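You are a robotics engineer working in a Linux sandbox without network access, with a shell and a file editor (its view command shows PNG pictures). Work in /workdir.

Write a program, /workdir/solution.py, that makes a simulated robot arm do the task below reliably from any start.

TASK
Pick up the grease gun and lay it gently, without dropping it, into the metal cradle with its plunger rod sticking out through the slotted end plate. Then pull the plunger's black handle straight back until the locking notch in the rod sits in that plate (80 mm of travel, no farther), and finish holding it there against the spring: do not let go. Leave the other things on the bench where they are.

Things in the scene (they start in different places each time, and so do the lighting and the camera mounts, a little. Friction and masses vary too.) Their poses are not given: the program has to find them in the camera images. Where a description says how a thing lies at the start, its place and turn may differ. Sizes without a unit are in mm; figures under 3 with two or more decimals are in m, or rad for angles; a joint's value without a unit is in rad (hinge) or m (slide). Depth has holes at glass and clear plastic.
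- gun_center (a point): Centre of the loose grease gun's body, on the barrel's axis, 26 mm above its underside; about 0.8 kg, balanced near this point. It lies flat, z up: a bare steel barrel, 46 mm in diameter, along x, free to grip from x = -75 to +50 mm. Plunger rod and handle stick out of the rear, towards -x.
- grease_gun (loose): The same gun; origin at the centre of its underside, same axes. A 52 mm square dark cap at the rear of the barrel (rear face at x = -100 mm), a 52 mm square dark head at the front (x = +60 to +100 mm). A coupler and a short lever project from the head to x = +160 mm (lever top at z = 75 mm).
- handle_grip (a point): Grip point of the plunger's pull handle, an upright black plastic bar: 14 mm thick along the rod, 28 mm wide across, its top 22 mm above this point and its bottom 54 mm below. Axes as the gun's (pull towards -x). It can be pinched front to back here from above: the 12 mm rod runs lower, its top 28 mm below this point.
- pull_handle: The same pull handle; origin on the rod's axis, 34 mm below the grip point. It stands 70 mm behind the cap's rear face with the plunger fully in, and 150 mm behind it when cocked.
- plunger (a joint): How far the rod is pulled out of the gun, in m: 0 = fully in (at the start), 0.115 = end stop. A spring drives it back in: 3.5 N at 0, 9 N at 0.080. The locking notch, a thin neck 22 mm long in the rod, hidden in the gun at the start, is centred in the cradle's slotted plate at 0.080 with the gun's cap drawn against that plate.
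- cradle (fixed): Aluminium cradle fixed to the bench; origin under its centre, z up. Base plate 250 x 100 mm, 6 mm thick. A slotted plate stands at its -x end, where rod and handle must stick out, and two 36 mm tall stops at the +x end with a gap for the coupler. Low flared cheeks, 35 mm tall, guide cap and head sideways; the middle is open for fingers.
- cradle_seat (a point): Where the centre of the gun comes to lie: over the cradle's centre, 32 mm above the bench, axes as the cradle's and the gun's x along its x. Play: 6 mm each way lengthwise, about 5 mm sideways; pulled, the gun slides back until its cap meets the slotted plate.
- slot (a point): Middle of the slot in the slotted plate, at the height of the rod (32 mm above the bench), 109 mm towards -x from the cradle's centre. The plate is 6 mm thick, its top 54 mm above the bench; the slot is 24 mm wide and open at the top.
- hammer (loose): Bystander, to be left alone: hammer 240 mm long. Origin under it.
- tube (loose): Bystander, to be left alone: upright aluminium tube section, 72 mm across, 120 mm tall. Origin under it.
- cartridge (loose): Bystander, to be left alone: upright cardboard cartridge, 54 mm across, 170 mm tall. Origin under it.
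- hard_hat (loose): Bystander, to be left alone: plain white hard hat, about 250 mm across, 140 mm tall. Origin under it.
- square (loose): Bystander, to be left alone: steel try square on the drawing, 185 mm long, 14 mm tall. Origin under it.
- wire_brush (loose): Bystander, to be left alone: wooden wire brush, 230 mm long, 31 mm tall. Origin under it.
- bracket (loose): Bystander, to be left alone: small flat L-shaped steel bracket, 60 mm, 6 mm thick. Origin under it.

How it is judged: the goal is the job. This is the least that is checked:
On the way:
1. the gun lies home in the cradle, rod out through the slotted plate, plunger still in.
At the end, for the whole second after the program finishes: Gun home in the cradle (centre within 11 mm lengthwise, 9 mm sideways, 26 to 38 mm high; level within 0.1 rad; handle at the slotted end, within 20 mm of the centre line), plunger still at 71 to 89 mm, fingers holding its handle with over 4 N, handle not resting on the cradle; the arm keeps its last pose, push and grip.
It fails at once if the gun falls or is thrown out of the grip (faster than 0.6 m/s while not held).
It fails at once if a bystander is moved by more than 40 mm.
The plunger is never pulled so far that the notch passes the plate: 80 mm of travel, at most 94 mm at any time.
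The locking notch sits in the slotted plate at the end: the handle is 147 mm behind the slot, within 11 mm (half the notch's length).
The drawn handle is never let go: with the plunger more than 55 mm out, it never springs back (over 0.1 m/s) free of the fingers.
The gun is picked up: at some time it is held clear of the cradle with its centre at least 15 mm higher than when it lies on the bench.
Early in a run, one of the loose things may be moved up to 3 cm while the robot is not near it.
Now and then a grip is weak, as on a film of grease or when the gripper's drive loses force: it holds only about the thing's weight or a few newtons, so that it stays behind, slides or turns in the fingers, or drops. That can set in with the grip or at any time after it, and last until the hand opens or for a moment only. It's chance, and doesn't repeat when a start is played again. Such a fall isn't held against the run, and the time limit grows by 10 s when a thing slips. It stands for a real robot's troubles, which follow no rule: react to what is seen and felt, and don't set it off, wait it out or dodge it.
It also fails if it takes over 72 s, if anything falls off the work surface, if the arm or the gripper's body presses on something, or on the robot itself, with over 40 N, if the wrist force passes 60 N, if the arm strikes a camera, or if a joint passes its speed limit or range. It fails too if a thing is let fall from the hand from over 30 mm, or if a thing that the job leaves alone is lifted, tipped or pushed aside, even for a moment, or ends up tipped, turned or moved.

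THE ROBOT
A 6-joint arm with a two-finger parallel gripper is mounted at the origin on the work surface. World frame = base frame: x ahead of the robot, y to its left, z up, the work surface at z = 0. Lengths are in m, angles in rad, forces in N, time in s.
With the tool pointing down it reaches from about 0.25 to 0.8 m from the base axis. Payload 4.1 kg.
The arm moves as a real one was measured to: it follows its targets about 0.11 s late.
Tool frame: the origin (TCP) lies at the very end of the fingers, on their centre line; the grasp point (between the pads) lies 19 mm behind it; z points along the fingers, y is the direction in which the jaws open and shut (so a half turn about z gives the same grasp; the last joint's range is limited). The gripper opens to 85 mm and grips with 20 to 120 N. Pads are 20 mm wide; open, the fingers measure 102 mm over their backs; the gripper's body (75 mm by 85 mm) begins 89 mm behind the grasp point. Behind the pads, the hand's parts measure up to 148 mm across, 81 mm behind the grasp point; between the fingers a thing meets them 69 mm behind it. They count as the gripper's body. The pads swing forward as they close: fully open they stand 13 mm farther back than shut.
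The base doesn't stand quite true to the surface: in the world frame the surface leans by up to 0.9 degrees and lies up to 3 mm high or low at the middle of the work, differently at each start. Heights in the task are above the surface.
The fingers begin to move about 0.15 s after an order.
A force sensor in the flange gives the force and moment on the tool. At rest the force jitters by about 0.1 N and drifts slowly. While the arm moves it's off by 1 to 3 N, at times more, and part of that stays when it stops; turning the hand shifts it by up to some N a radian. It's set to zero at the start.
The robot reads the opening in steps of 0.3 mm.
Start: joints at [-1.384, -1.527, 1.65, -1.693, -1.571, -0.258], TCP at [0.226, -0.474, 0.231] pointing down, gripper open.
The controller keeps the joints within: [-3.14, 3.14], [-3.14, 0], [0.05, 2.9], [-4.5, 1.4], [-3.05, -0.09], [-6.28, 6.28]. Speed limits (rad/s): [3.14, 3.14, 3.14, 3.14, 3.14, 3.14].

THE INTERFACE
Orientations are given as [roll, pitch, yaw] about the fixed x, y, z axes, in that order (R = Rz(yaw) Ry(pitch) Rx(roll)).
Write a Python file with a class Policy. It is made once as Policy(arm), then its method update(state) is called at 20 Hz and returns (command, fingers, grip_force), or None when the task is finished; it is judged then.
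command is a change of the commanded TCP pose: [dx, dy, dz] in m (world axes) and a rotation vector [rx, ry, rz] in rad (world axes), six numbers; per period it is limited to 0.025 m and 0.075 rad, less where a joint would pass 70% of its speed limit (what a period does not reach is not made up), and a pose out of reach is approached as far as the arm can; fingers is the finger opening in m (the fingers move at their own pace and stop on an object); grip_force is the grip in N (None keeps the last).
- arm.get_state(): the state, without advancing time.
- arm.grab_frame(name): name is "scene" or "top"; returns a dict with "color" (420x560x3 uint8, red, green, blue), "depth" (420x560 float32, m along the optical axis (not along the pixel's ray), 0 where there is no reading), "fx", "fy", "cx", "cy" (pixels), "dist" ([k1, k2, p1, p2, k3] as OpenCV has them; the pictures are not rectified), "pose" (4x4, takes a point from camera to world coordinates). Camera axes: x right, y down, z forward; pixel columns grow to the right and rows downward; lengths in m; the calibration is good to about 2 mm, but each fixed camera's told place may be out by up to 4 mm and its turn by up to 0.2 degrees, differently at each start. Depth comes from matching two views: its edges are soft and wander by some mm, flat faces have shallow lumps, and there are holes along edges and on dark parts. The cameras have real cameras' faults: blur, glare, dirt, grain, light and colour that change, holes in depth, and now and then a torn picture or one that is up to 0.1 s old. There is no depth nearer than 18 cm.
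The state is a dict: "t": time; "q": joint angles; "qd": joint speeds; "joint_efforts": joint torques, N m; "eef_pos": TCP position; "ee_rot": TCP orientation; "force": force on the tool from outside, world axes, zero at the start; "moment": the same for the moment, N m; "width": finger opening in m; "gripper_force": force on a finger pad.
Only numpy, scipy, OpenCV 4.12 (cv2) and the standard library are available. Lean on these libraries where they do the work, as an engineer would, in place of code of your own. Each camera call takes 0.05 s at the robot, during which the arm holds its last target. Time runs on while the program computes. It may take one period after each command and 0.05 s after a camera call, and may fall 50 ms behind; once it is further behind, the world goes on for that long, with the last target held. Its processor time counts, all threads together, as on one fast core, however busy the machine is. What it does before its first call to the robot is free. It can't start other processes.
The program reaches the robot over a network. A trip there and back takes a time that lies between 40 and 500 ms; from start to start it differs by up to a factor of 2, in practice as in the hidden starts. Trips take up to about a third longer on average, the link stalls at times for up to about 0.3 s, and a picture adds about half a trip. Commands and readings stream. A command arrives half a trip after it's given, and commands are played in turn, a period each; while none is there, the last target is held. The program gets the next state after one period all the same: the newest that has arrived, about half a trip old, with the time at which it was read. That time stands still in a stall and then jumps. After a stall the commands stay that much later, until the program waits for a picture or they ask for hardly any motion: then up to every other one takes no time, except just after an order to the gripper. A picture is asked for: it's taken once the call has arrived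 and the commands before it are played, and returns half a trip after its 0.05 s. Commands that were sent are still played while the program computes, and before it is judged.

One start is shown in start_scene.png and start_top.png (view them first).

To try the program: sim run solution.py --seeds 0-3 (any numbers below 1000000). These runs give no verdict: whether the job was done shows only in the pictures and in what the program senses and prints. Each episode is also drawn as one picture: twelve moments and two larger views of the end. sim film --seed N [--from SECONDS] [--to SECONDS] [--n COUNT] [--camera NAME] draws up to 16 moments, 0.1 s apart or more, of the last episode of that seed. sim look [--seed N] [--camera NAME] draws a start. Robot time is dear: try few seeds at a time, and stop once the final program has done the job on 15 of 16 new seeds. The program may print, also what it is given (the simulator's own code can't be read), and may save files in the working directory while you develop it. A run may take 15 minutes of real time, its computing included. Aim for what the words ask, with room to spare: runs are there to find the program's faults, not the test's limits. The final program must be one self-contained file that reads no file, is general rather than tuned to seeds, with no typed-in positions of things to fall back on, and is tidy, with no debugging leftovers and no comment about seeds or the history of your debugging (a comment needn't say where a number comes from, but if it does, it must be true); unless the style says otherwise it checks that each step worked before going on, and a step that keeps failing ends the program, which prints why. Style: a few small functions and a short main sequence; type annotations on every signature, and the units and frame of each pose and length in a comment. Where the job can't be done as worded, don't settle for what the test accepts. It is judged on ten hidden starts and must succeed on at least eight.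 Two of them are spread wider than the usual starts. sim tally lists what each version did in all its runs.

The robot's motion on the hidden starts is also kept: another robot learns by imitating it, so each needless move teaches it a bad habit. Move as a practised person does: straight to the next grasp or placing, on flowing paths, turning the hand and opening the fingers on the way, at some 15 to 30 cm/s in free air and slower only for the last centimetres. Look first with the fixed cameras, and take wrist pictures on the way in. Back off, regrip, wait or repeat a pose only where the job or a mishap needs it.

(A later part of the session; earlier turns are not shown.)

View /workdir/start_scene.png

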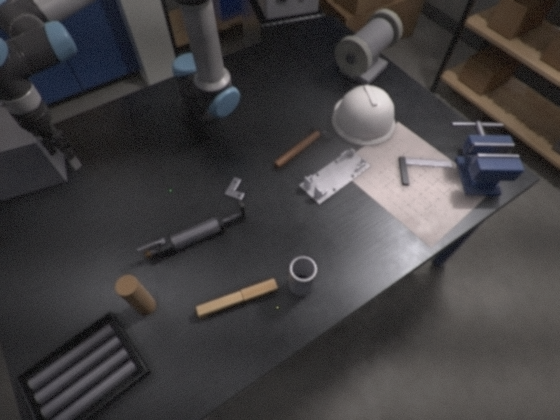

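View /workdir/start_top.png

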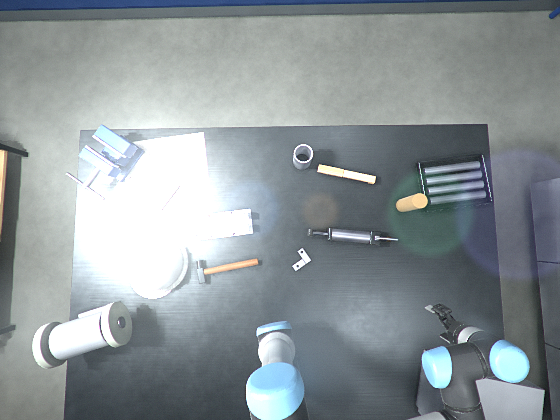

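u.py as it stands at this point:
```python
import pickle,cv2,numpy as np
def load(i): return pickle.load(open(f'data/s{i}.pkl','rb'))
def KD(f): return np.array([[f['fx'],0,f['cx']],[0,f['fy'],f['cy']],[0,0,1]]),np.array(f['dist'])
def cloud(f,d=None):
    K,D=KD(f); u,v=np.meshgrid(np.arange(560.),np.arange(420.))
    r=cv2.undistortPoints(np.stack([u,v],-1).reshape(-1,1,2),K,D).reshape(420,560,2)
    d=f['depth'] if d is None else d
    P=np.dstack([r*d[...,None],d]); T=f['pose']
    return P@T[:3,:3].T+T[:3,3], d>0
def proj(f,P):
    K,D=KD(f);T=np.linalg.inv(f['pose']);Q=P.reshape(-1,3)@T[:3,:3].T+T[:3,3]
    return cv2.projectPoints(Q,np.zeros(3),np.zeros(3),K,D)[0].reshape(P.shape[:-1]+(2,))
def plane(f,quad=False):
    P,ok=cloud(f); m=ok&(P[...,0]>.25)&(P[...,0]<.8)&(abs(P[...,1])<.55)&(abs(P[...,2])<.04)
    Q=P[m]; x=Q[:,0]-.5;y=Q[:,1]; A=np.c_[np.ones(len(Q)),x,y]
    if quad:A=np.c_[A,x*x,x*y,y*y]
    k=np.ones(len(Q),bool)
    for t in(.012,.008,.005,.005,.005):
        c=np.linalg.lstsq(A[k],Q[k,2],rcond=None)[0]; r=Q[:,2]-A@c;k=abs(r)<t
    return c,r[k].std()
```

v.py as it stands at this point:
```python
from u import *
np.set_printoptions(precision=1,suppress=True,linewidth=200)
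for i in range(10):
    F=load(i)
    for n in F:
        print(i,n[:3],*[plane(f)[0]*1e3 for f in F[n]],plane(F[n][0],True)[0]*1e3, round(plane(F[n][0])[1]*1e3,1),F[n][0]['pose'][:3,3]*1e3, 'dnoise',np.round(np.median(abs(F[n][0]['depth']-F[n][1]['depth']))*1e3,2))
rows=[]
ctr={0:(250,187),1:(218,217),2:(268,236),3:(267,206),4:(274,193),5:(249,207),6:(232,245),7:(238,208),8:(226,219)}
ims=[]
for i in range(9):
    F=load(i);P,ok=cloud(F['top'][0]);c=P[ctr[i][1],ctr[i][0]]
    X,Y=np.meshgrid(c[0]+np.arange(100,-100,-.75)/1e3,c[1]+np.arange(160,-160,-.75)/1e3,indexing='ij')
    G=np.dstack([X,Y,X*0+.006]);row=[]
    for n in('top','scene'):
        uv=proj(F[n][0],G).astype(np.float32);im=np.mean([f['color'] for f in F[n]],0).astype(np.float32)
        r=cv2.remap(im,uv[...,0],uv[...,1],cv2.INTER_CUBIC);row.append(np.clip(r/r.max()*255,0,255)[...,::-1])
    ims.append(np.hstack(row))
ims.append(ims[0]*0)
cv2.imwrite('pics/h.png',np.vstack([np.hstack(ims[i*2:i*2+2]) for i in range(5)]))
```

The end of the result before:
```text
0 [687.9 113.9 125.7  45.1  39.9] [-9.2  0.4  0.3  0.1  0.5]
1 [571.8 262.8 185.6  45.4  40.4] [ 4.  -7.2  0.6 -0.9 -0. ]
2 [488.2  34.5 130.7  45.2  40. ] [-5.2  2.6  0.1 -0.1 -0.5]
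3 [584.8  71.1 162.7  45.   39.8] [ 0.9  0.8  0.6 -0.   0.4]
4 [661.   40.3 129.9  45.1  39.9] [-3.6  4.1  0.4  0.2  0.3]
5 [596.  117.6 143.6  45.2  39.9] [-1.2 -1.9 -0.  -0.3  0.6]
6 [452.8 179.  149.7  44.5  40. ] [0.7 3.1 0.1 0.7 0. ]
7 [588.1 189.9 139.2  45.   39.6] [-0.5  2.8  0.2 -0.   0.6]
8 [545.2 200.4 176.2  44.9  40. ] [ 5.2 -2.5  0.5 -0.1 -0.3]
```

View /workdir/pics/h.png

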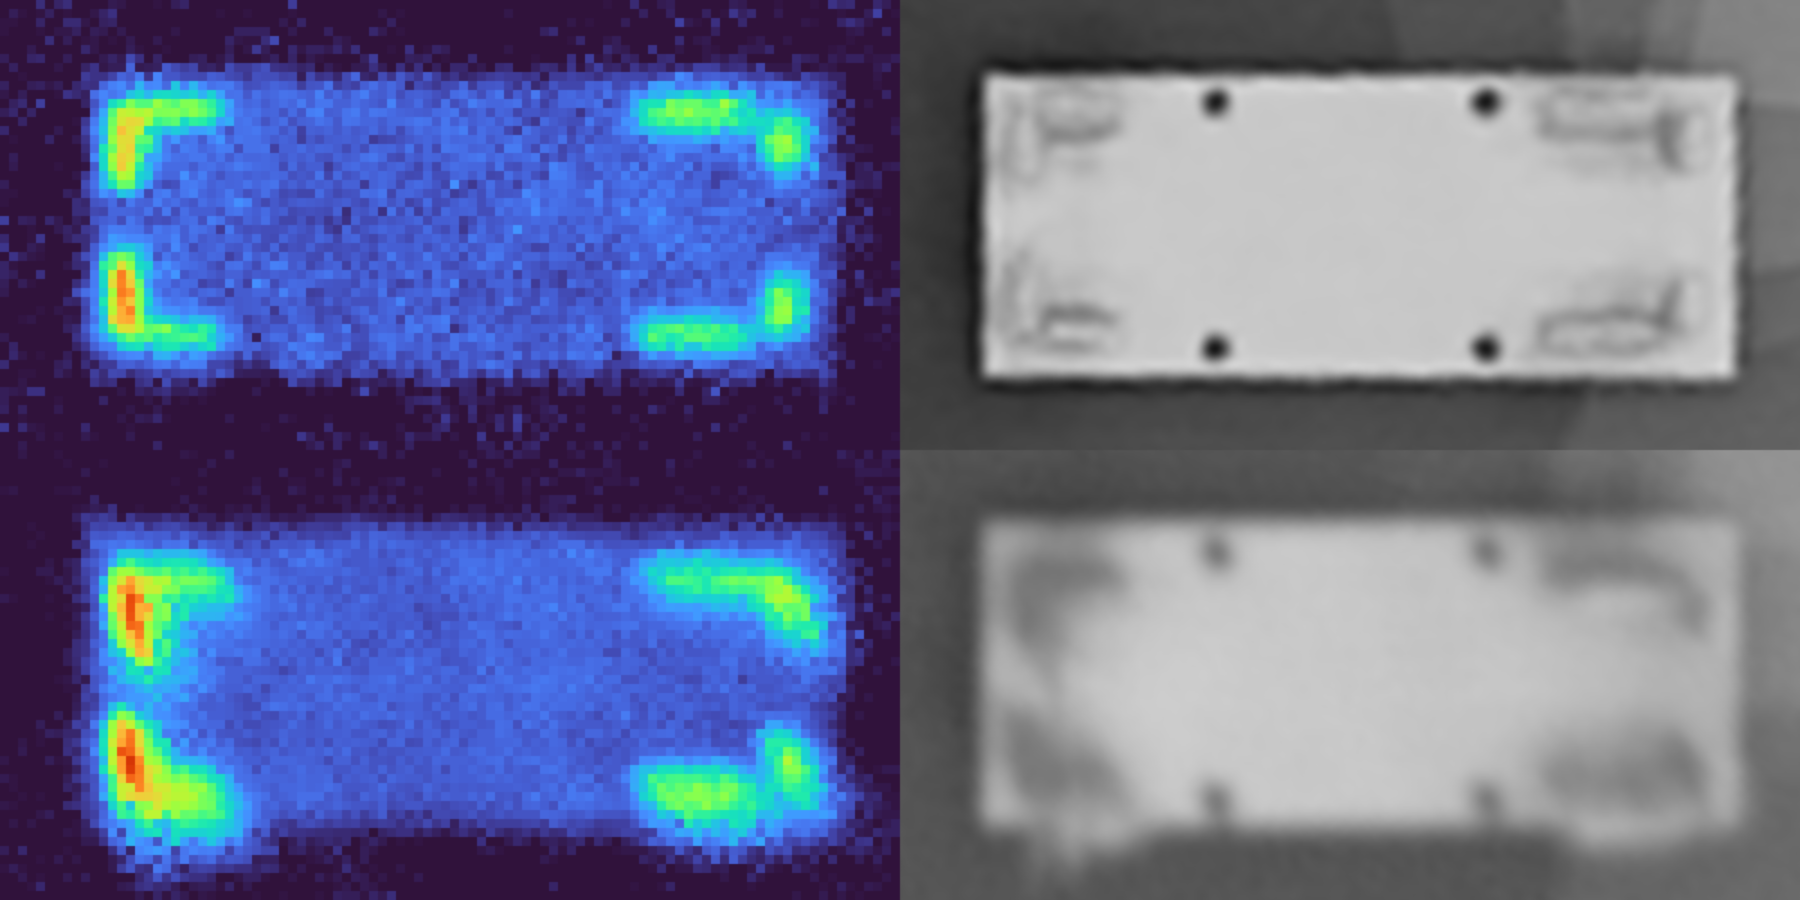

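```bash
cd /workdir; cat > part1.py <<'E'
"""Lay a grease gun into its cradle, draw the plunger 80 mm and hold it there.

Units are m, rad, N and s unless a comment says mm. Poses are in the *bench frame*: the
world frame tilted and raised so that the bench top, as the cameras see it, is z = 0.
A pose is the vector [x, y, z, yaw, pitch, roll], R = Rz(yaw) Ry(pitch) Rx(roll).
The hand's pose is that of its TCP, with x across the fingers, y along the jaws' travel
and z from the fingertips to the wrist, so that pitch = roll = 0 points straight down.
"""
from dataclasses import dataclass
from typing import Any, Callable, Generator, Optional

import cv2
import numpy as np
from scipy import ndimage, optimize
from scipy.spatial.transform import Rotation

cv2.setNumThreads(1)

Array = np.ndarray
Command = tuple[Array, float, float]  # pose change (world), finger opening, grip force
X, Y, Z, YAW, PITCH, ROLL = range(6)


def boxes(*rows: tuple[float, ...]) -> Array:
    """Rows of (x0, x1, y0, y1, z0, z1) in mm -> (n, 3 axes, low/high) in m."""
    return np.array(rows, np.float32).reshape(-1, 3, 2) / 1000


# Gun, about the centre of its barrel: cap, head, handle, rod, coupler, lever, lever's post.
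GUN = boxes((-100, -82, -26, 26, -26, 26), (60, 100, -26, 26, -26, 26),
            (-177, -163, -14, 14, -20, 56), (-170, -100, -5, 5, -5, 5),
            (100, 150, -8, 8, -8, 8), (80, 160, -6, 6, 43, 49), (74, 92, -9, 9, 26, 44))
BARREL_RADIUS, BARREL_HALF = 0.023, 0.09
AXIS_HEIGHT = 0.026  # barrel's axis above the gun's underside
HANDLE_X, HANDLE_THICK = -0.170, 0.014  # gun frame, plunger in
# Cradle, about its origin: base, slotted plate, rear cheeks, front cheeks, stops.
CRADLE = boxes((-125, 125, -50, 50, 0, 6),
               (-112, -106, 12, 43, 0, 54), (-112, -106, -43, -12, 0, 54),
               (-104, -77, 33, 41, 0, 33), (-104, -77, -41, -33, 0, 33),
               (62, 100, 33, 41, 0, 33), (62, 100, -41, -33, 0, 33),
               (106, 114, 16, 38, 0, 36), (106, 114, -38, -16, 0, 36))
SCREWS = np.array([[x, y, 0.007] for x in (-0.045, 0.045) for y in (-0.04, 0.04)])  # cradle frame
# What the hand may hide, in its own frame: fingers, knuckles and body.
HAND = boxes((-14, 14, -55, 55, 0, 70), (-22, 22, -76, 76, 55, 120), (-45, 45, -45, 45, 100, 260))

WORK_AREA = np.array([[0.15, -0.7], [0.95, 0.6]])  # corners (x, y) of the bench within reach
WORK_MIDDLE = np.array([0.5, 0.0])  # (x, y) where the bench is within 3 mm of world z = 0
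ARM_HEIGHT = 0.2  # what stands higher than this in the work area is the robot itself
CELL = 0.007  # grid of the coarse search
DEPTH_BLUR = 1.2  # softness of depth edges, pixels


class Failure(Exception):
    """The job cannot go on; the message says why."""


# ---------------------------------------------------------------------------- geometry
def turn_of(pose: Array) -> Array:
    """Rotation matrix of a pose."""
    return Rotation.from_euler("ZYX", pose[YAW:]).as_matrix()


def place(pose: Array, points: Array) -> Array:
    """Points in the frame of a pose -> bench frame."""
    return np.asarray(points) @ turn_of(pose).T + pose[:3]


def localise(pose: Array, points: Array) -> Array:
    """Points in the bench frame -> frame of a pose."""
    return (np.asarray(points) - pose[:3]) @ turn_of(pose)


def wrap(angle: float, period: float = 2 * np.pi) -> float:
    """The angle of least size that equals the given one but for whole periods."""
    return (angle + period / 2) % period - period / 2


def corners(parts: Array) -> Array:
    """The eight corners of each box, (n, 8, 3)."""
    return parts[:, np.arange(3), np.indices((2, 2, 2)).reshape(3, 8).T]


def render(parts: Array, pose: Array, eyes: Array, rays: Array) -> Array:
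    """Height above the bench at which each ray (n, 3; bench frame) meets a model, else 0."""
    start = localise(pose, eyes).astype(np.float32).T
    step = (rays @ turn_of(pose)).astype(np.float32).T + np.float32(1e-9)
    cuts = (parts[..., None] - start[:, None]) * (1 / step)[:, None]
    enter = np.minimum(cuts[:, :, 0], cuts[:, :, 1]).max(axis=1)
    leave = np.maximum(cuts[:, :, 0], cuts[:, :, 1]).min(axis=1)
    reach = np.where(enter < leave, enter, 9).min(axis=0)
    if parts is GUN:
        a, b = (step[1:] ** 2).sum(axis=0), (step[1:] * start[1:]).sum(axis=0)
        root = b * b - a * ((start[1:] ** 2).sum(axis=0) - BARREL_RADIUS ** 2)
        barrel = (-b - np.sqrt(np.maximum(root, 0))) / a
        hit = (root > 0) & (abs(start[X] + barrel * step[X]) < BARREL_HALF)
        reach = np.where(hit, np.minimum(reach, barrel), reach)
    return np.maximum(eyes[..., Z] + reach * rays[:, Z], 0).astype(np.float32)


# -------------------------------------------------------------------------- perception
class Camera:
    """A fixed camera. Its eye and rays are in the world frame until `level` is called."""

    def __init__(self, frame: dict) -> None:
        self.matrix = np.array([[frame["fx"], 0, frame["cx"]], [0, frame["fy"], frame["cy"]], [0, 0, 1]])
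        self.dist = np.array(frame["dist"], float)
        self.turn, self.eye = frame["pose"][:3, :3].copy(), frame["pose"][:3, 3].copy()
        flat = cv2.initInverseRectificationMap(self.matrix, self.dist, None, np.eye(3),
                                               frame["depth"].shape[::-1], cv2.CV_32FC1)
        self.rays = cv2.transform(cv2.merge([*flat, np.ones_like(flat[0])]), self.turn)  # per m of depth
        self.plane = self.fit_plane(frame["depth"])
        self.depth_gain = np.ones_like(frame["depth"])

    def fit_plane(self, depth: Array) -> Array:
        """The bench in this camera's depth: world z at WORK_MIDDLE, slopes along x and y."""
        points = (self.eye + self.rays[::3, ::3] * depth[::3, ::3, None]).reshape(-1, 3)
        points = points[(abs(points - [*WORK_MIDDLE, 0]) < [0.28, 0.55, 0.04]).all(axis=1)]
        if len(points) < 500:
            raise Failure("a camera does not see the bench")
        basis = np.c_[np.ones(len(points)), points[:, :2] - WORK_MIDDLE]
        plane = np.array([np.median(points[:, Z]), 0, 0])
        for band in (0.012, 0.008, 0.005, 0.005, 0.005):
            near = abs(points[:, Z] - basis @ plane) < band
            plane = np.linalg.lstsq(basis[near], points[near, Z], rcond=None)[0]
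        return plane

    def level(self, bench: Array) -> None:
        """Change to the bench frame (4x4, bench to world); scale depth so the bench reads z = 0."""
        normal = np.r_[-self.plane[1:], 1]
        seen = (np.r_[WORK_MIDDLE, self.plane[0]] - self.eye) @ normal / (self.rays @ normal.astype(np.float32))
        back = bench[:3, :3].T
        self.turn, self.eye = back @ self.turn, back @ (self.eye - bench[:3, 3])
        self.rays = cv2.transform(self.rays, back)
        self.depth_gain = (-self.eye[Z] / self.rays[..., Z] / seen).astype(np.float32)

    def project(self, points: Array) -> Array:
        """Points (..., 3) in the bench frame -> pixels (..., 2), column first."""
        local = (points.reshape(-1, 3) - self.eye) @ self.turn
        pixels = cv2.projectPoints(local, np.zeros(3), np.zeros(3), self.matrix, self.dist)[0]
        return pixels.reshape(points.shape[:-1] + (2,))

    def outline(self, parts: Array, pose: Array) -> Array:
        """Mask of the pixels that a set of boxes covers."""
        mask = np.zeros(self.rays.shape[:2], np.uint8)
        for pixels in self.project(place(pose, corners(parts))):
            cv2.fillConvexPoly(mask, cv2.convexHull(pixels.round().astype(np.int32)), 1)
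        return mask


class View:
    """One picture, with the robot masked out of its depth."""

    def __init__(self, camera: Camera, frame: dict, hand: Array) -> None:
        self.camera, self.color = camera, frame["color"]
        self.depth = frame["depth"] * camera.depth_gain
        self.height = np.float32(camera.eye[Z]) + camera.rays[..., Z] * self.depth  # above the bench
        robot = ((self.height > ARM_HEIGHT) & (self.depth > 0)) | camera.outline(HAND, hand)
        self.valid = (self.depth > 0) & (self.height > -0.02) & (cv2.dilate(robot, np.ones((7, 7))) == 0)

    def points(self, above: float = -1.0) -> Array:
        """The points (n, 3; bench frame) seen above a height."""
        keep = self.valid & (self.height > above)
        return self.camera.eye + self.camera.rays[keep] * self.depth[keep, None]


def bench_frame(cameras: list[Camera]) -> Array:
    """4x4, bench to world. Depth gives the tilt well; its offset is biased, so it counts little."""
    offset, slope_x, slope_y = np.mean([camera.plane for camera in cameras], axis=0)
    bench = np.eye(4)
    bench[:3, :3] = Rotation.from_rotvec([slope_y, -slope_x, 0]).as_matrix()
    bench[Z, 3] = np.clip(offset / 4, -0.003, 0.003) - WORK_MIDDLE @ [slope_x, slope_y]
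    return bench


def templates(parts: Array, z: float) -> list[tuple[float, Array, Array]]:
    """For each yaw: the model's height map on the coarse grid, and the cells that it rules."""
    half = int(abs(parts[:, X]).max() / CELL) + 4
    ticks = (np.arange(3 * (2 * half + 1)) - 3 * half - 1) * CELL / 3
    eyes = np.stack(np.meshgrid(ticks, ticks, [1.0], indexing="ij"), axis=-1).reshape(-1, 3)
    result = []
    for yaw in np.radians(np.arange(0, 360, 6)):
        fine = render(parts, np.array([0, 0, z, yaw, 0, 0]), eyes, 0 * eyes - [0, 0, 1])
        fine = cv2.GaussianBlur(fine.reshape(len(ticks), -1), (0, 0), 2.2)
        heights = cv2.resize(fine, None, fx=1 / 3, fy=1 / 3, interpolation=cv2.INTER_AREA)
        result.append((yaw, heights, cv2.dilate(np.float32(heights > 0.002), np.ones((3, 3)))))
    return result


GUN_TEMPLATES, CRADLE_TEMPLATES = templates(GUN, AXIS_HEIGHT), templates(CRADLE, 0.0)


def height_map(views: list[View], area: Array) -> Array:
    """Mean height seen in each cell of an area (corners in the bench frame); 0 where unseen."""
    points = np.vstack([view.points() for view in views])
    shape = ((area[1] - area[0]) / CELL).astype(int)
    row, col = (np.floor((points[:, axis] - area[0, axis]) / CELL).astype(int) for axis in (X, Y))
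    inside = (row >= 0) & (row < shape[0]) & (col >= 0) & (col < shape[1])
    cell = (row * shape[1] + col)[inside]
    total, count = (cv2.GaussianBlur(np.bincount(cell, weights, shape.prod()).reshape(shape).astype(np.float32),
                                     (0, 0), 0.5) for weights in (points[inside, Z], None))
    return total / (count + 0.02)


def search(heights: Array, area: Array, shapes: list[tuple[float, Array, Array]]) -> tuple[Array, float]:
    """The flat pose at which a model best explains a height map, and the share explained."""
    best, best_score = np.zeros(6), -np.inf
    for yaw, model, ruled in shapes:
        score = 2 * cv2.filter2D(heights, -1, model, borderType=cv2.BORDER_CONSTANT)
        score -= cv2.filter2D(heights ** 2, -1, ruled, borderType=cv2.BORDER_CONSTANT)
        _, top, _, (col, row) = cv2.minMaxLoc(score / (model ** 2).sum())
        if top > best_score:
            best, best_score = np.r_[area[0] + (np.array([row, col]) + 0.5) * CELL, 0, yaw, 0, 0], top
    return best, best_score


def fit_depth(views: list[View], parts: Array, guess: Array, free: list[int],
              cradle: Optional[Array] = None) -> tuple[Array, float]:
    """Refine the free entries of a model's pose by comparing rendered and seen heights.

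    Also returns the share of the model's visible pixels that agree. A cradle pose, if
    given, is drawn as background.
    """
    patches = []
    for view in views:
        hull = np.stack([parts[..., 0].min(axis=0), parts[..., 1].max(axis=0)], axis=1)[None]
        near = cv2.dilate(view.camera.outline(hull, guess), np.ones((9, 9)))
        left, top, width, height = cv2.boundingRect(near)
        if width == 0:
            continue
        crop = np.s_[top:top + height, left:left + width]
        near, rays = near[crop] > 0, view.camera.rays[crop]
        # Rays are dithered within their pixels, which smooths the steps of rendered edges.
        dither = np.random.default_rng(0).uniform(-0.4, 0.4, (near.sum(), 3)) / view.camera.matrix[0, 0]
        rays = rays[near] + dither
        behind = 0.0 if cradle is None else render(CRADLE, cradle, view.camera.eye[None], rays)
        patches.append((view.camera.eye[None], rays, behind, near, view.valid[crop] & near, view.height[crop]))
    if sum(patch[4].sum() for patch in patches) < 200:
        return guess, 0.0
    seen = np.concatenate([height[valid] for *_, valid, height in patches])
    basis = np.diag([0.0015, 0.0015, 0.0015, 0.012, 0.012, 0.05])[free]  # also the derivative's steps

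    def expected(shift: Array) -> Array:
        result = []
        for eye, rays, behind, near, valid, _ in patches:
            image = np.zeros(near.shape, np.float32)
            image[near] = np.maximum(render(parts, guess + shift @ basis, eye, rays), behind)
            result.append(cv2.GaussianBlur(image, (0, 0), DEPTH_BLUR)[valid])
        return np.concatenate(result)

    def slopes(shift: Array) -> Array:
        return np.stack([expected(shift + e) - expected(shift - e) for e in np.eye(len(free))], axis=1) / 2

    shift = np.zeros(len(free))
    for _ in range(8):  # Gauss-Newton with Cauchy weights
        error, jacobian = seen - expected(shift), slopes(shift)
        weight = 1 / np.sqrt(1 + (error / 0.012) ** 2)
        change = np.linalg.lstsq(jacobian * weight[:, None], error * weight, rcond=None)[0]
        shift += change
        if abs(change).max() < 0.25:
            break
    model = expected(shift)
    raised = model > 0.015
    return guess + shift @ basis, float((abs(seen - model)[raised] < 0.01).sum() / max(raised.sum(), 50))


def fit_screws(view: View, guess: Array) -> tuple[Array, float]:
    """The cradle's pose from its four dark screws in one picture, and how clear they are."""
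    gray = np.log(view.color.mean(axis=2, dtype=np.float32) + 8)
    spots = cv2.GaussianBlur(gray, (0, 0), 1.0)
    ring = np.array([[0, 0, 0], [-0.011, 0, 0], [0.011, 0, 0]])  # a screw, and the plate either side of it
    probes = SCREWS[:, None] + ring

    def contrasts(shifts: Array) -> Array:
        yaws = guess[YAW] + shifts[:, 2, None, None] / 100
        flat = (probes[..., X] + 1j * probes[..., Y]) * np.exp(1j * yaws)
        flat += (guess[X] + 1j * guess[Y] + (shifts[:, 0] + 1j * shifts[:, 1]) / 1000)[:, None, None]
        pixels = view.camera.project(np.stack([flat.real, flat.imag, 0 * flat.real + SCREWS[0, Z]], axis=-1))
        return pixels
    return guess, 0.0
E
cat > t1.py <<'E'
from part1 import *
from u import load
import time,sys
np.set_printoptions(precision=1,suppress=True,linewidth=200)
hand=np.array([.226,-.474,.231,-1.126,0,0]); S=np.array([1e3,1e3,1e3,57.3,57.3,57.3])
acc=[[],[]]
for i in range(10):
    F=load(i);fr=[F[n][0] for n in('top','scene')];t=[time.process_time()]
    cams=[Camera(f) for f in fr];B=bench_frame(cams);[c.level(B) for c in cams];t.append(time.process_time())
    V=[View(c,f,hand) for c,f in zip(cams,fr)];H=height_map(V,WORK_AREA);t.append(time.process_time())
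    g,gs=search(H,WORK_AREA,GUN_TEMPLATES);c,cs=search(H,WORK_AREA,CRADLE_TEMPLATES);t.append(time.process_time())
    g[2]=.026
    g2,q=fit_depth(V,GUN,g,[0,1,3]);t.append(time.process_time())
    flip=lambda T,y:[k for k in T if abs(wrap(k[0]-y))>1]
    print(i,np.diff(t)*1e3,'gun',g*S,round(gs,2),round(search(H,WORK_AREA,flip(GUN_TEMPLATES,g[3]))[1],2),g2*S,round(q,2),'cr',c*S,round(cs,2),round(search(H,WORK_AREA,flip(CRADLE_TEMPLATES,c[3]))[1],2))
    for k,v in enumerate(V):
        g3,q=fit_depth([v],GUN,g2,[0,1,3]);c3,q2=fit_depth([v],CRADLE,c,[0,1,3]);print('    ',(g3-g2)*S,round(q,2),c3*S,round(q2,2))
        for f in F[('top','scene')[k]]:
            w=View(cams[k],f,hand);r=cams[k].rays.reshape(-1,3)
            m=cv2.GaussianBlur(render(GUN,g3,cams[k].eye[None],r).reshape(420,560),(0,0),DEPTH_BLUR)
            L=localise(g3,w.points());acc[k].append(np.c_[L,(w.height-m)[w.valid]])
rows=[]
for a in acc:
    A=np.vstack(a)*1e3;b=(np.arange(-60,61,3),np.arange(-210,211,3));r=[]
    for val in ((A[:,2]+26)/85,A[:,3]/30+.5):
        H=np.histogram2d(A[:,1],A[:,0],b,weights=val)[0]/np.maximum(1,np.histogram2d(A[:,1],A[:,0],b)[0])
        r.append(cv2.resize(cv2.applyColorMap(np.clip(H*255,0,255).astype(np.uint8),cv2.COLORMAP_TURBO),None,fx=9,fy=9,interpolation=0))
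    rows+=r
cv2.imwrite('pics/h.png',np.vstack(rows))
E
OMP_NUM_THREADS=1 python t1.py
```

View /workdir/pics/h.png

```text
0 [245.9  86.5 715.1 131.9] gun [ 552.5 -346.5   26.   228.     0.     0. ] 0.9 0.78 [ 552.3 -347.3   26.   230.9    0.     0. ] 0.71 cr [678.5 115.5   0.   72.    0.    0. ] 0.88 0.81
     [6.7 0.3 0.  0.8 0.  0. ] 0.89 [687.6 114.8   0.   71.5   0.    0. ] 0.78
     [-2.5 -0.5  0.  -0.   0.   0. ] 0.87 [678.  114.6   0.   72.4   0.    0. ] 0.89
1 [174.5  40.6 666.1 110.7] gun [ 419.5 -227.5   26.    66.     0.     0. ] 0.93 0.78 [ 424.8 -228.1   26.    65.9    0.     0. ] 0.75 cr [573.5 262.5   0.  108.    0.    0. ] 0.84 0.75
     [-0.5  5.6  0.  -0.1  0.   0. ] 0.86 [572.1 263.2   0.  107.7   0.    0. ] 0.84
     [ 2.4 -1.7  0.  -0.7  0.   0. ] 0.84 [574.3 255.7   0.  106.5   0.    0. ] 0.77
2 [184.7  46.2 695.2 147.1] gun [ 552.5 -318.5   26.    42.     0.     0. ] 0.89 0.77 [ 555.4 -313.8   26.    45.     0.     0. ] 0.75 cr [482.5  38.5   0.   78.    0.    0. ] 0.89 0.83
     [ 4.3 -2.1  0.   0.1  0.   0. ] 0.86 [487.9  34.4   0.   75.3   0.    0. ] 0.93
     [-1.8  0.2  0.  -0.1  0.   0. ] 0.87 [482.9  37.1   0.   75.8   0.    0. ] 0.89
3 [169.8  45.3 723.3  80.7] gun [ 433.5 -339.5   26.   276.     0.     0. ] 0.91 0.78 [ 436.5 -338.8   26.   274.6    0.     0. ] 0.86 cr [587.5  73.5   0.   96.    0.    0. ] 0.85 0.75
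     [-1.1 -1.   0.  -0.   0.   0. ] 0.85 [585.5  72.3   0.   92.7   0.    0. ] 0.83
     [0.7 0.2 0.  0.  0.  0. ] 0.88 [585.9  73.    0.   93.4   0.    0. ] 0.88
4 [169.7  45.6 706.2 154.3] gun [ 468.5 -423.5   26.   294.     0.     0. ] 0.9 0.79 [ 467.1 -417.6   26.   296.1    0.     0. ] 0.84 cr [657.5  45.5   0.   72.    0.    0. ] 0.87 0.77
     [ 1.6 -2.3  0.  -0.5  0.   0. ] 0.83 [660.7  39.9   0.   74.2   0.    0. ] 0.89
     [-0.8  0.8  0.   0.5  0.   0. ] 0.86 [656.9  44.1   0.   74.6   0.    0. ] 0.89
5 [172.1  60.3 696.2 111.4] gun [ 412.5 -248.5   26.    42.     0.     0. ] 0.93 0.81 [ 418.9 -245.9   26.    43.3    0.     0. ] 0.8 cr [594.5 115.5   0.   84.    0.    0. ] 0.9 0.83
     [-0.1  2.1  0.  -0.3  0.   0. ] 0.86 [594.6 117.4   0.   82.9   0.    0. ] 0.84
     [ 1.3 -1.1  0.   0.3  0.   0. ] 0.87 [594.5 116.    0.   83.    0.    0. ] 0.89
6 [164.5  44.  702.7  81.4] gun [ 475.5 -227.5   26.    36.     0.     0. ] 0.91 0.79 [ 478.2 -229.5   26.    33.4    0.     0. ] 0.86 cr [447.5 185.5   0.   84.    0.    0. ] 0.84 0.78
     [-0.  -0.7  0.   0.2  0.   0. ] 0.9 [452.5 178.6   0.   86.    0.    0. ] 0.79
     [ 0.6  0.6  0.  -0.1  0.   0. ] 0.84 [452.6 180.2   0.   85.4   0.    0. ] 0.8
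7 [163.4  42.3 607.2 110.8] gun [ 517.5 -220.5   26.   300.     0.     0. ] 0.94 0.82 [ 521.7 -220.8   26.   301.3    0.     0. ] 0.83 cr [587.5 192.5   0.   78.    0.    0. ] 0.86 0.77
     [ 1.2 -2.3  0.   0.1  0.   0. ] 0.88 [587.7 190.4   0.   80.    0.    0. ] 0.86
     [-0.8  2.   0.   0.2  0.   0. ] 0.81 [588.7 191.5   0.   79.5   0.    0. ] 0.84
8 [159.3  40.9 576.9  83.2] gun [ 482.5 -346.5   26.   330.     0.     0. ] 0.94 0.79 [ 487.3 -346.5   26.   331.9    0.     0. ] 0.84 cr [545.5 199.5   0.  102.    0.    0. ] 0.87 0.77
     [-1.3 -0.3  0.   0.3  0.   0. ] 0.85 [544.7 200.2   0.  101.    0.    0. ] 0.89
     [ 1.7 -0.4  0.   0.1  0.   0. ] 0.88 [548.6 198.7   0.  100.3   0.    0. ] 0.83
9 [166.8  36.6 676.7  46.8] gun [ 545.5 -325.5   26.   324.     0.     0. ] 0.96 0.82 [ 546.3 -325.1   26.   324.5    0.     0. ] 0.79 cr [664.5 178.5   0.  102.    0.    0. ] 0.87 0.81
     [4.2 0.1 0.  0.  0.  0. ] 0.82 [671.1 172.    0.  100.8   0.    0. ] 0.79
     [-0.8 -0.   0.   0.2  0.   0. ] 0.84 [660.8 176.    0.  101.4   0.    0. ] 0.72
```

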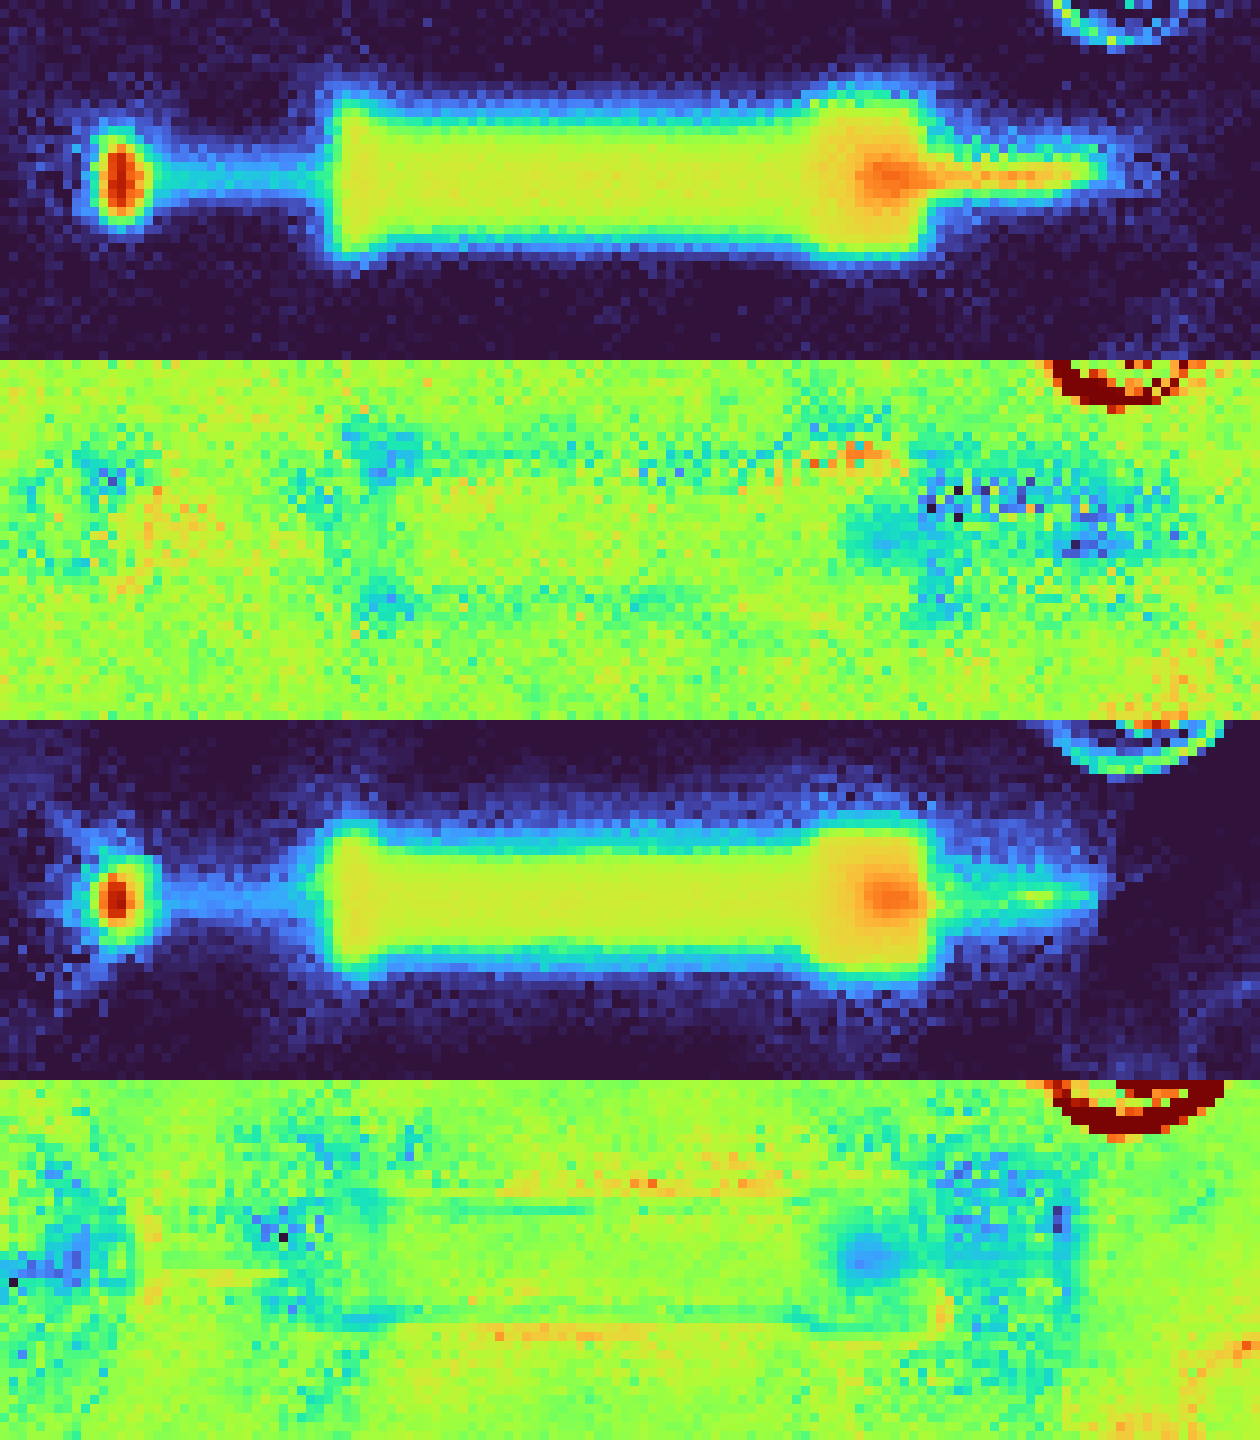

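```bash
cd /workdir; cat > t2.py <<'E'
from part1 import *
import part1
from u import load
np.set_printoptions(precision=1,suppress=True,linewidth=200)
hand=np.array([.226,-.474,.231,-1.126,0,0]); D=[]
for i in range(10):
    F=load(i);fr=[F[n][0] for n in('top','scene')]
    cams=[Camera(f) for f in fr];B=bench_frame(cams);[c.level(B) for c in cams]
    V=[View(c,f,hand) for c,f in zip(cams,fr)];g,_=search(height_map(V,WORK_AREA),WORK_AREA,GUN_TEMPLATES);g[2]=.026
    for k,n in enumerate(('top','scene')):
        D.append([[View(cams[k],f,hand) for f in F[n]],g])
def setp(p):
    GUN[:]=boxes((-100,p[0],-26,26,-26,26),(60,100,-26,26,-26,26),(-177,-163,-14,14,-20,56),(-170,-100,-5.3,5.3,-5.3,5.3),(100,p[1],-p[2],p[2],-p[2],p[2]),(p[3],p[4],-p[5],p[5],p[6]-5,p[6]),(p[7],p[8],-p[9],p[9],26,p[10]))
p=np.array([-86,148,7,85,158,5,47,78,94,7,42,12.])
for it in range(3):
    setp(p);part1.DEPTH_BLUR=p[11]/10;P=[]
    for d in D:
        d[1]=fit_depth(d[0],GUN,d[1],[0,1,3])[0];c=d[0][0].camera
        near=cv2.dilate(c.outline(GUN,d[1]),np.ones((9,9)));x,y,w,h=cv2.boundingRect(near);s=np.s_[y:y+h,x:x+w]
        r=cv2.resize(c.rays[s],None,fx=3,fy=3);P.append((c,r,d[1],(near[s]>0)&np.all([v.valid[s] for v in d[0]],0),np.mean([v.height[s] for v in d[0]],0)))
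    def res(p):
        setp(p);return np.concatenate([(cv2.GaussianBlur(cv2.resize(render(GUN,g,c.eye[None],r.reshape(-1,3)).reshape(r.shape[:2]),m.shape[::-1],interpolation=cv2.INTER_AREA),(0,0),p[11]/10)-h)[m] for c,r,g,m,h in P])
    for k in range(2):
        e=res(p);w=1/np.sqrt(1+(e/.012)**2);J=np.stack([res(p+d)-res(p-d) for d in np.eye(12)],1)/2
        p=p-np.linalg.solve((J*w[:,None]**2).T@J+1e-4*np.eye(12),(J*w[:,None]**2).T@e);print(p,e.std()*1e3)
E
OMP_NUM_THREADS=1 python t2.py; python v.py >/dev/null 2>&1; cat > v2.py <<'E'
from u import *
import sys
rows=[]
for i in sys.argv[1:]:
    F=load(i); row=[];r2=[]
    for n,(x0,y0) in(("top",(170,130)),("scene",(130,120))):
        f=F[n][0];P,ok=cloud(f)
        h=cv2.applyColorMap(np.clip((P[...,2]+.015)/.095*255,0,255).astype(np.uint8),cv2.COLORMAP_TURBO);h[~ok]=0
        row.append(cv2.resize(h[y0:y0+180,x0:x0+290],None,fx=3,fy=3,interpolation=0));r2.append(cv2.resize(f['color'][y0:y0+180,x0:x0+290,::-1],None,fx=3,fy=3))
    rows+=[np.hstack(row),np.hstack(r2)]
cv2.imwrite('pics/h.png',np.vstack(rows))
E
python v2.py 9
```

View /workdir/pics/h.png

```text
[-87.8 145.9   6.9  86.2 158.1   4.6  46.2  77.1  93.3   6.8  40.5  10.7] 11.945179
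[-88.2 145.4   6.9  87.2 158.1   4.5  46.   76.6  92.7   7.3  39.3  10.2] 11.877078
[-88.4 145.3   6.9  88.  158.    4.5  45.8  76.1  92.    7.8  38.6  10. ] 11.98469
[-88.5 145.2   6.9  88.7 158.    4.5  45.7  76.   91.6   8.1  38.4  10. ] 11.983779
[-88.6 145.    7.   89.4 157.9   4.5  45.7  75.9  91.3   8.2  38.4  10. ] 11.99036
[-88.7 145.    7.   90.1 157.9   4.5  45.6  75.9  91.2   8.3  38.5  10. ] 11.989757
```

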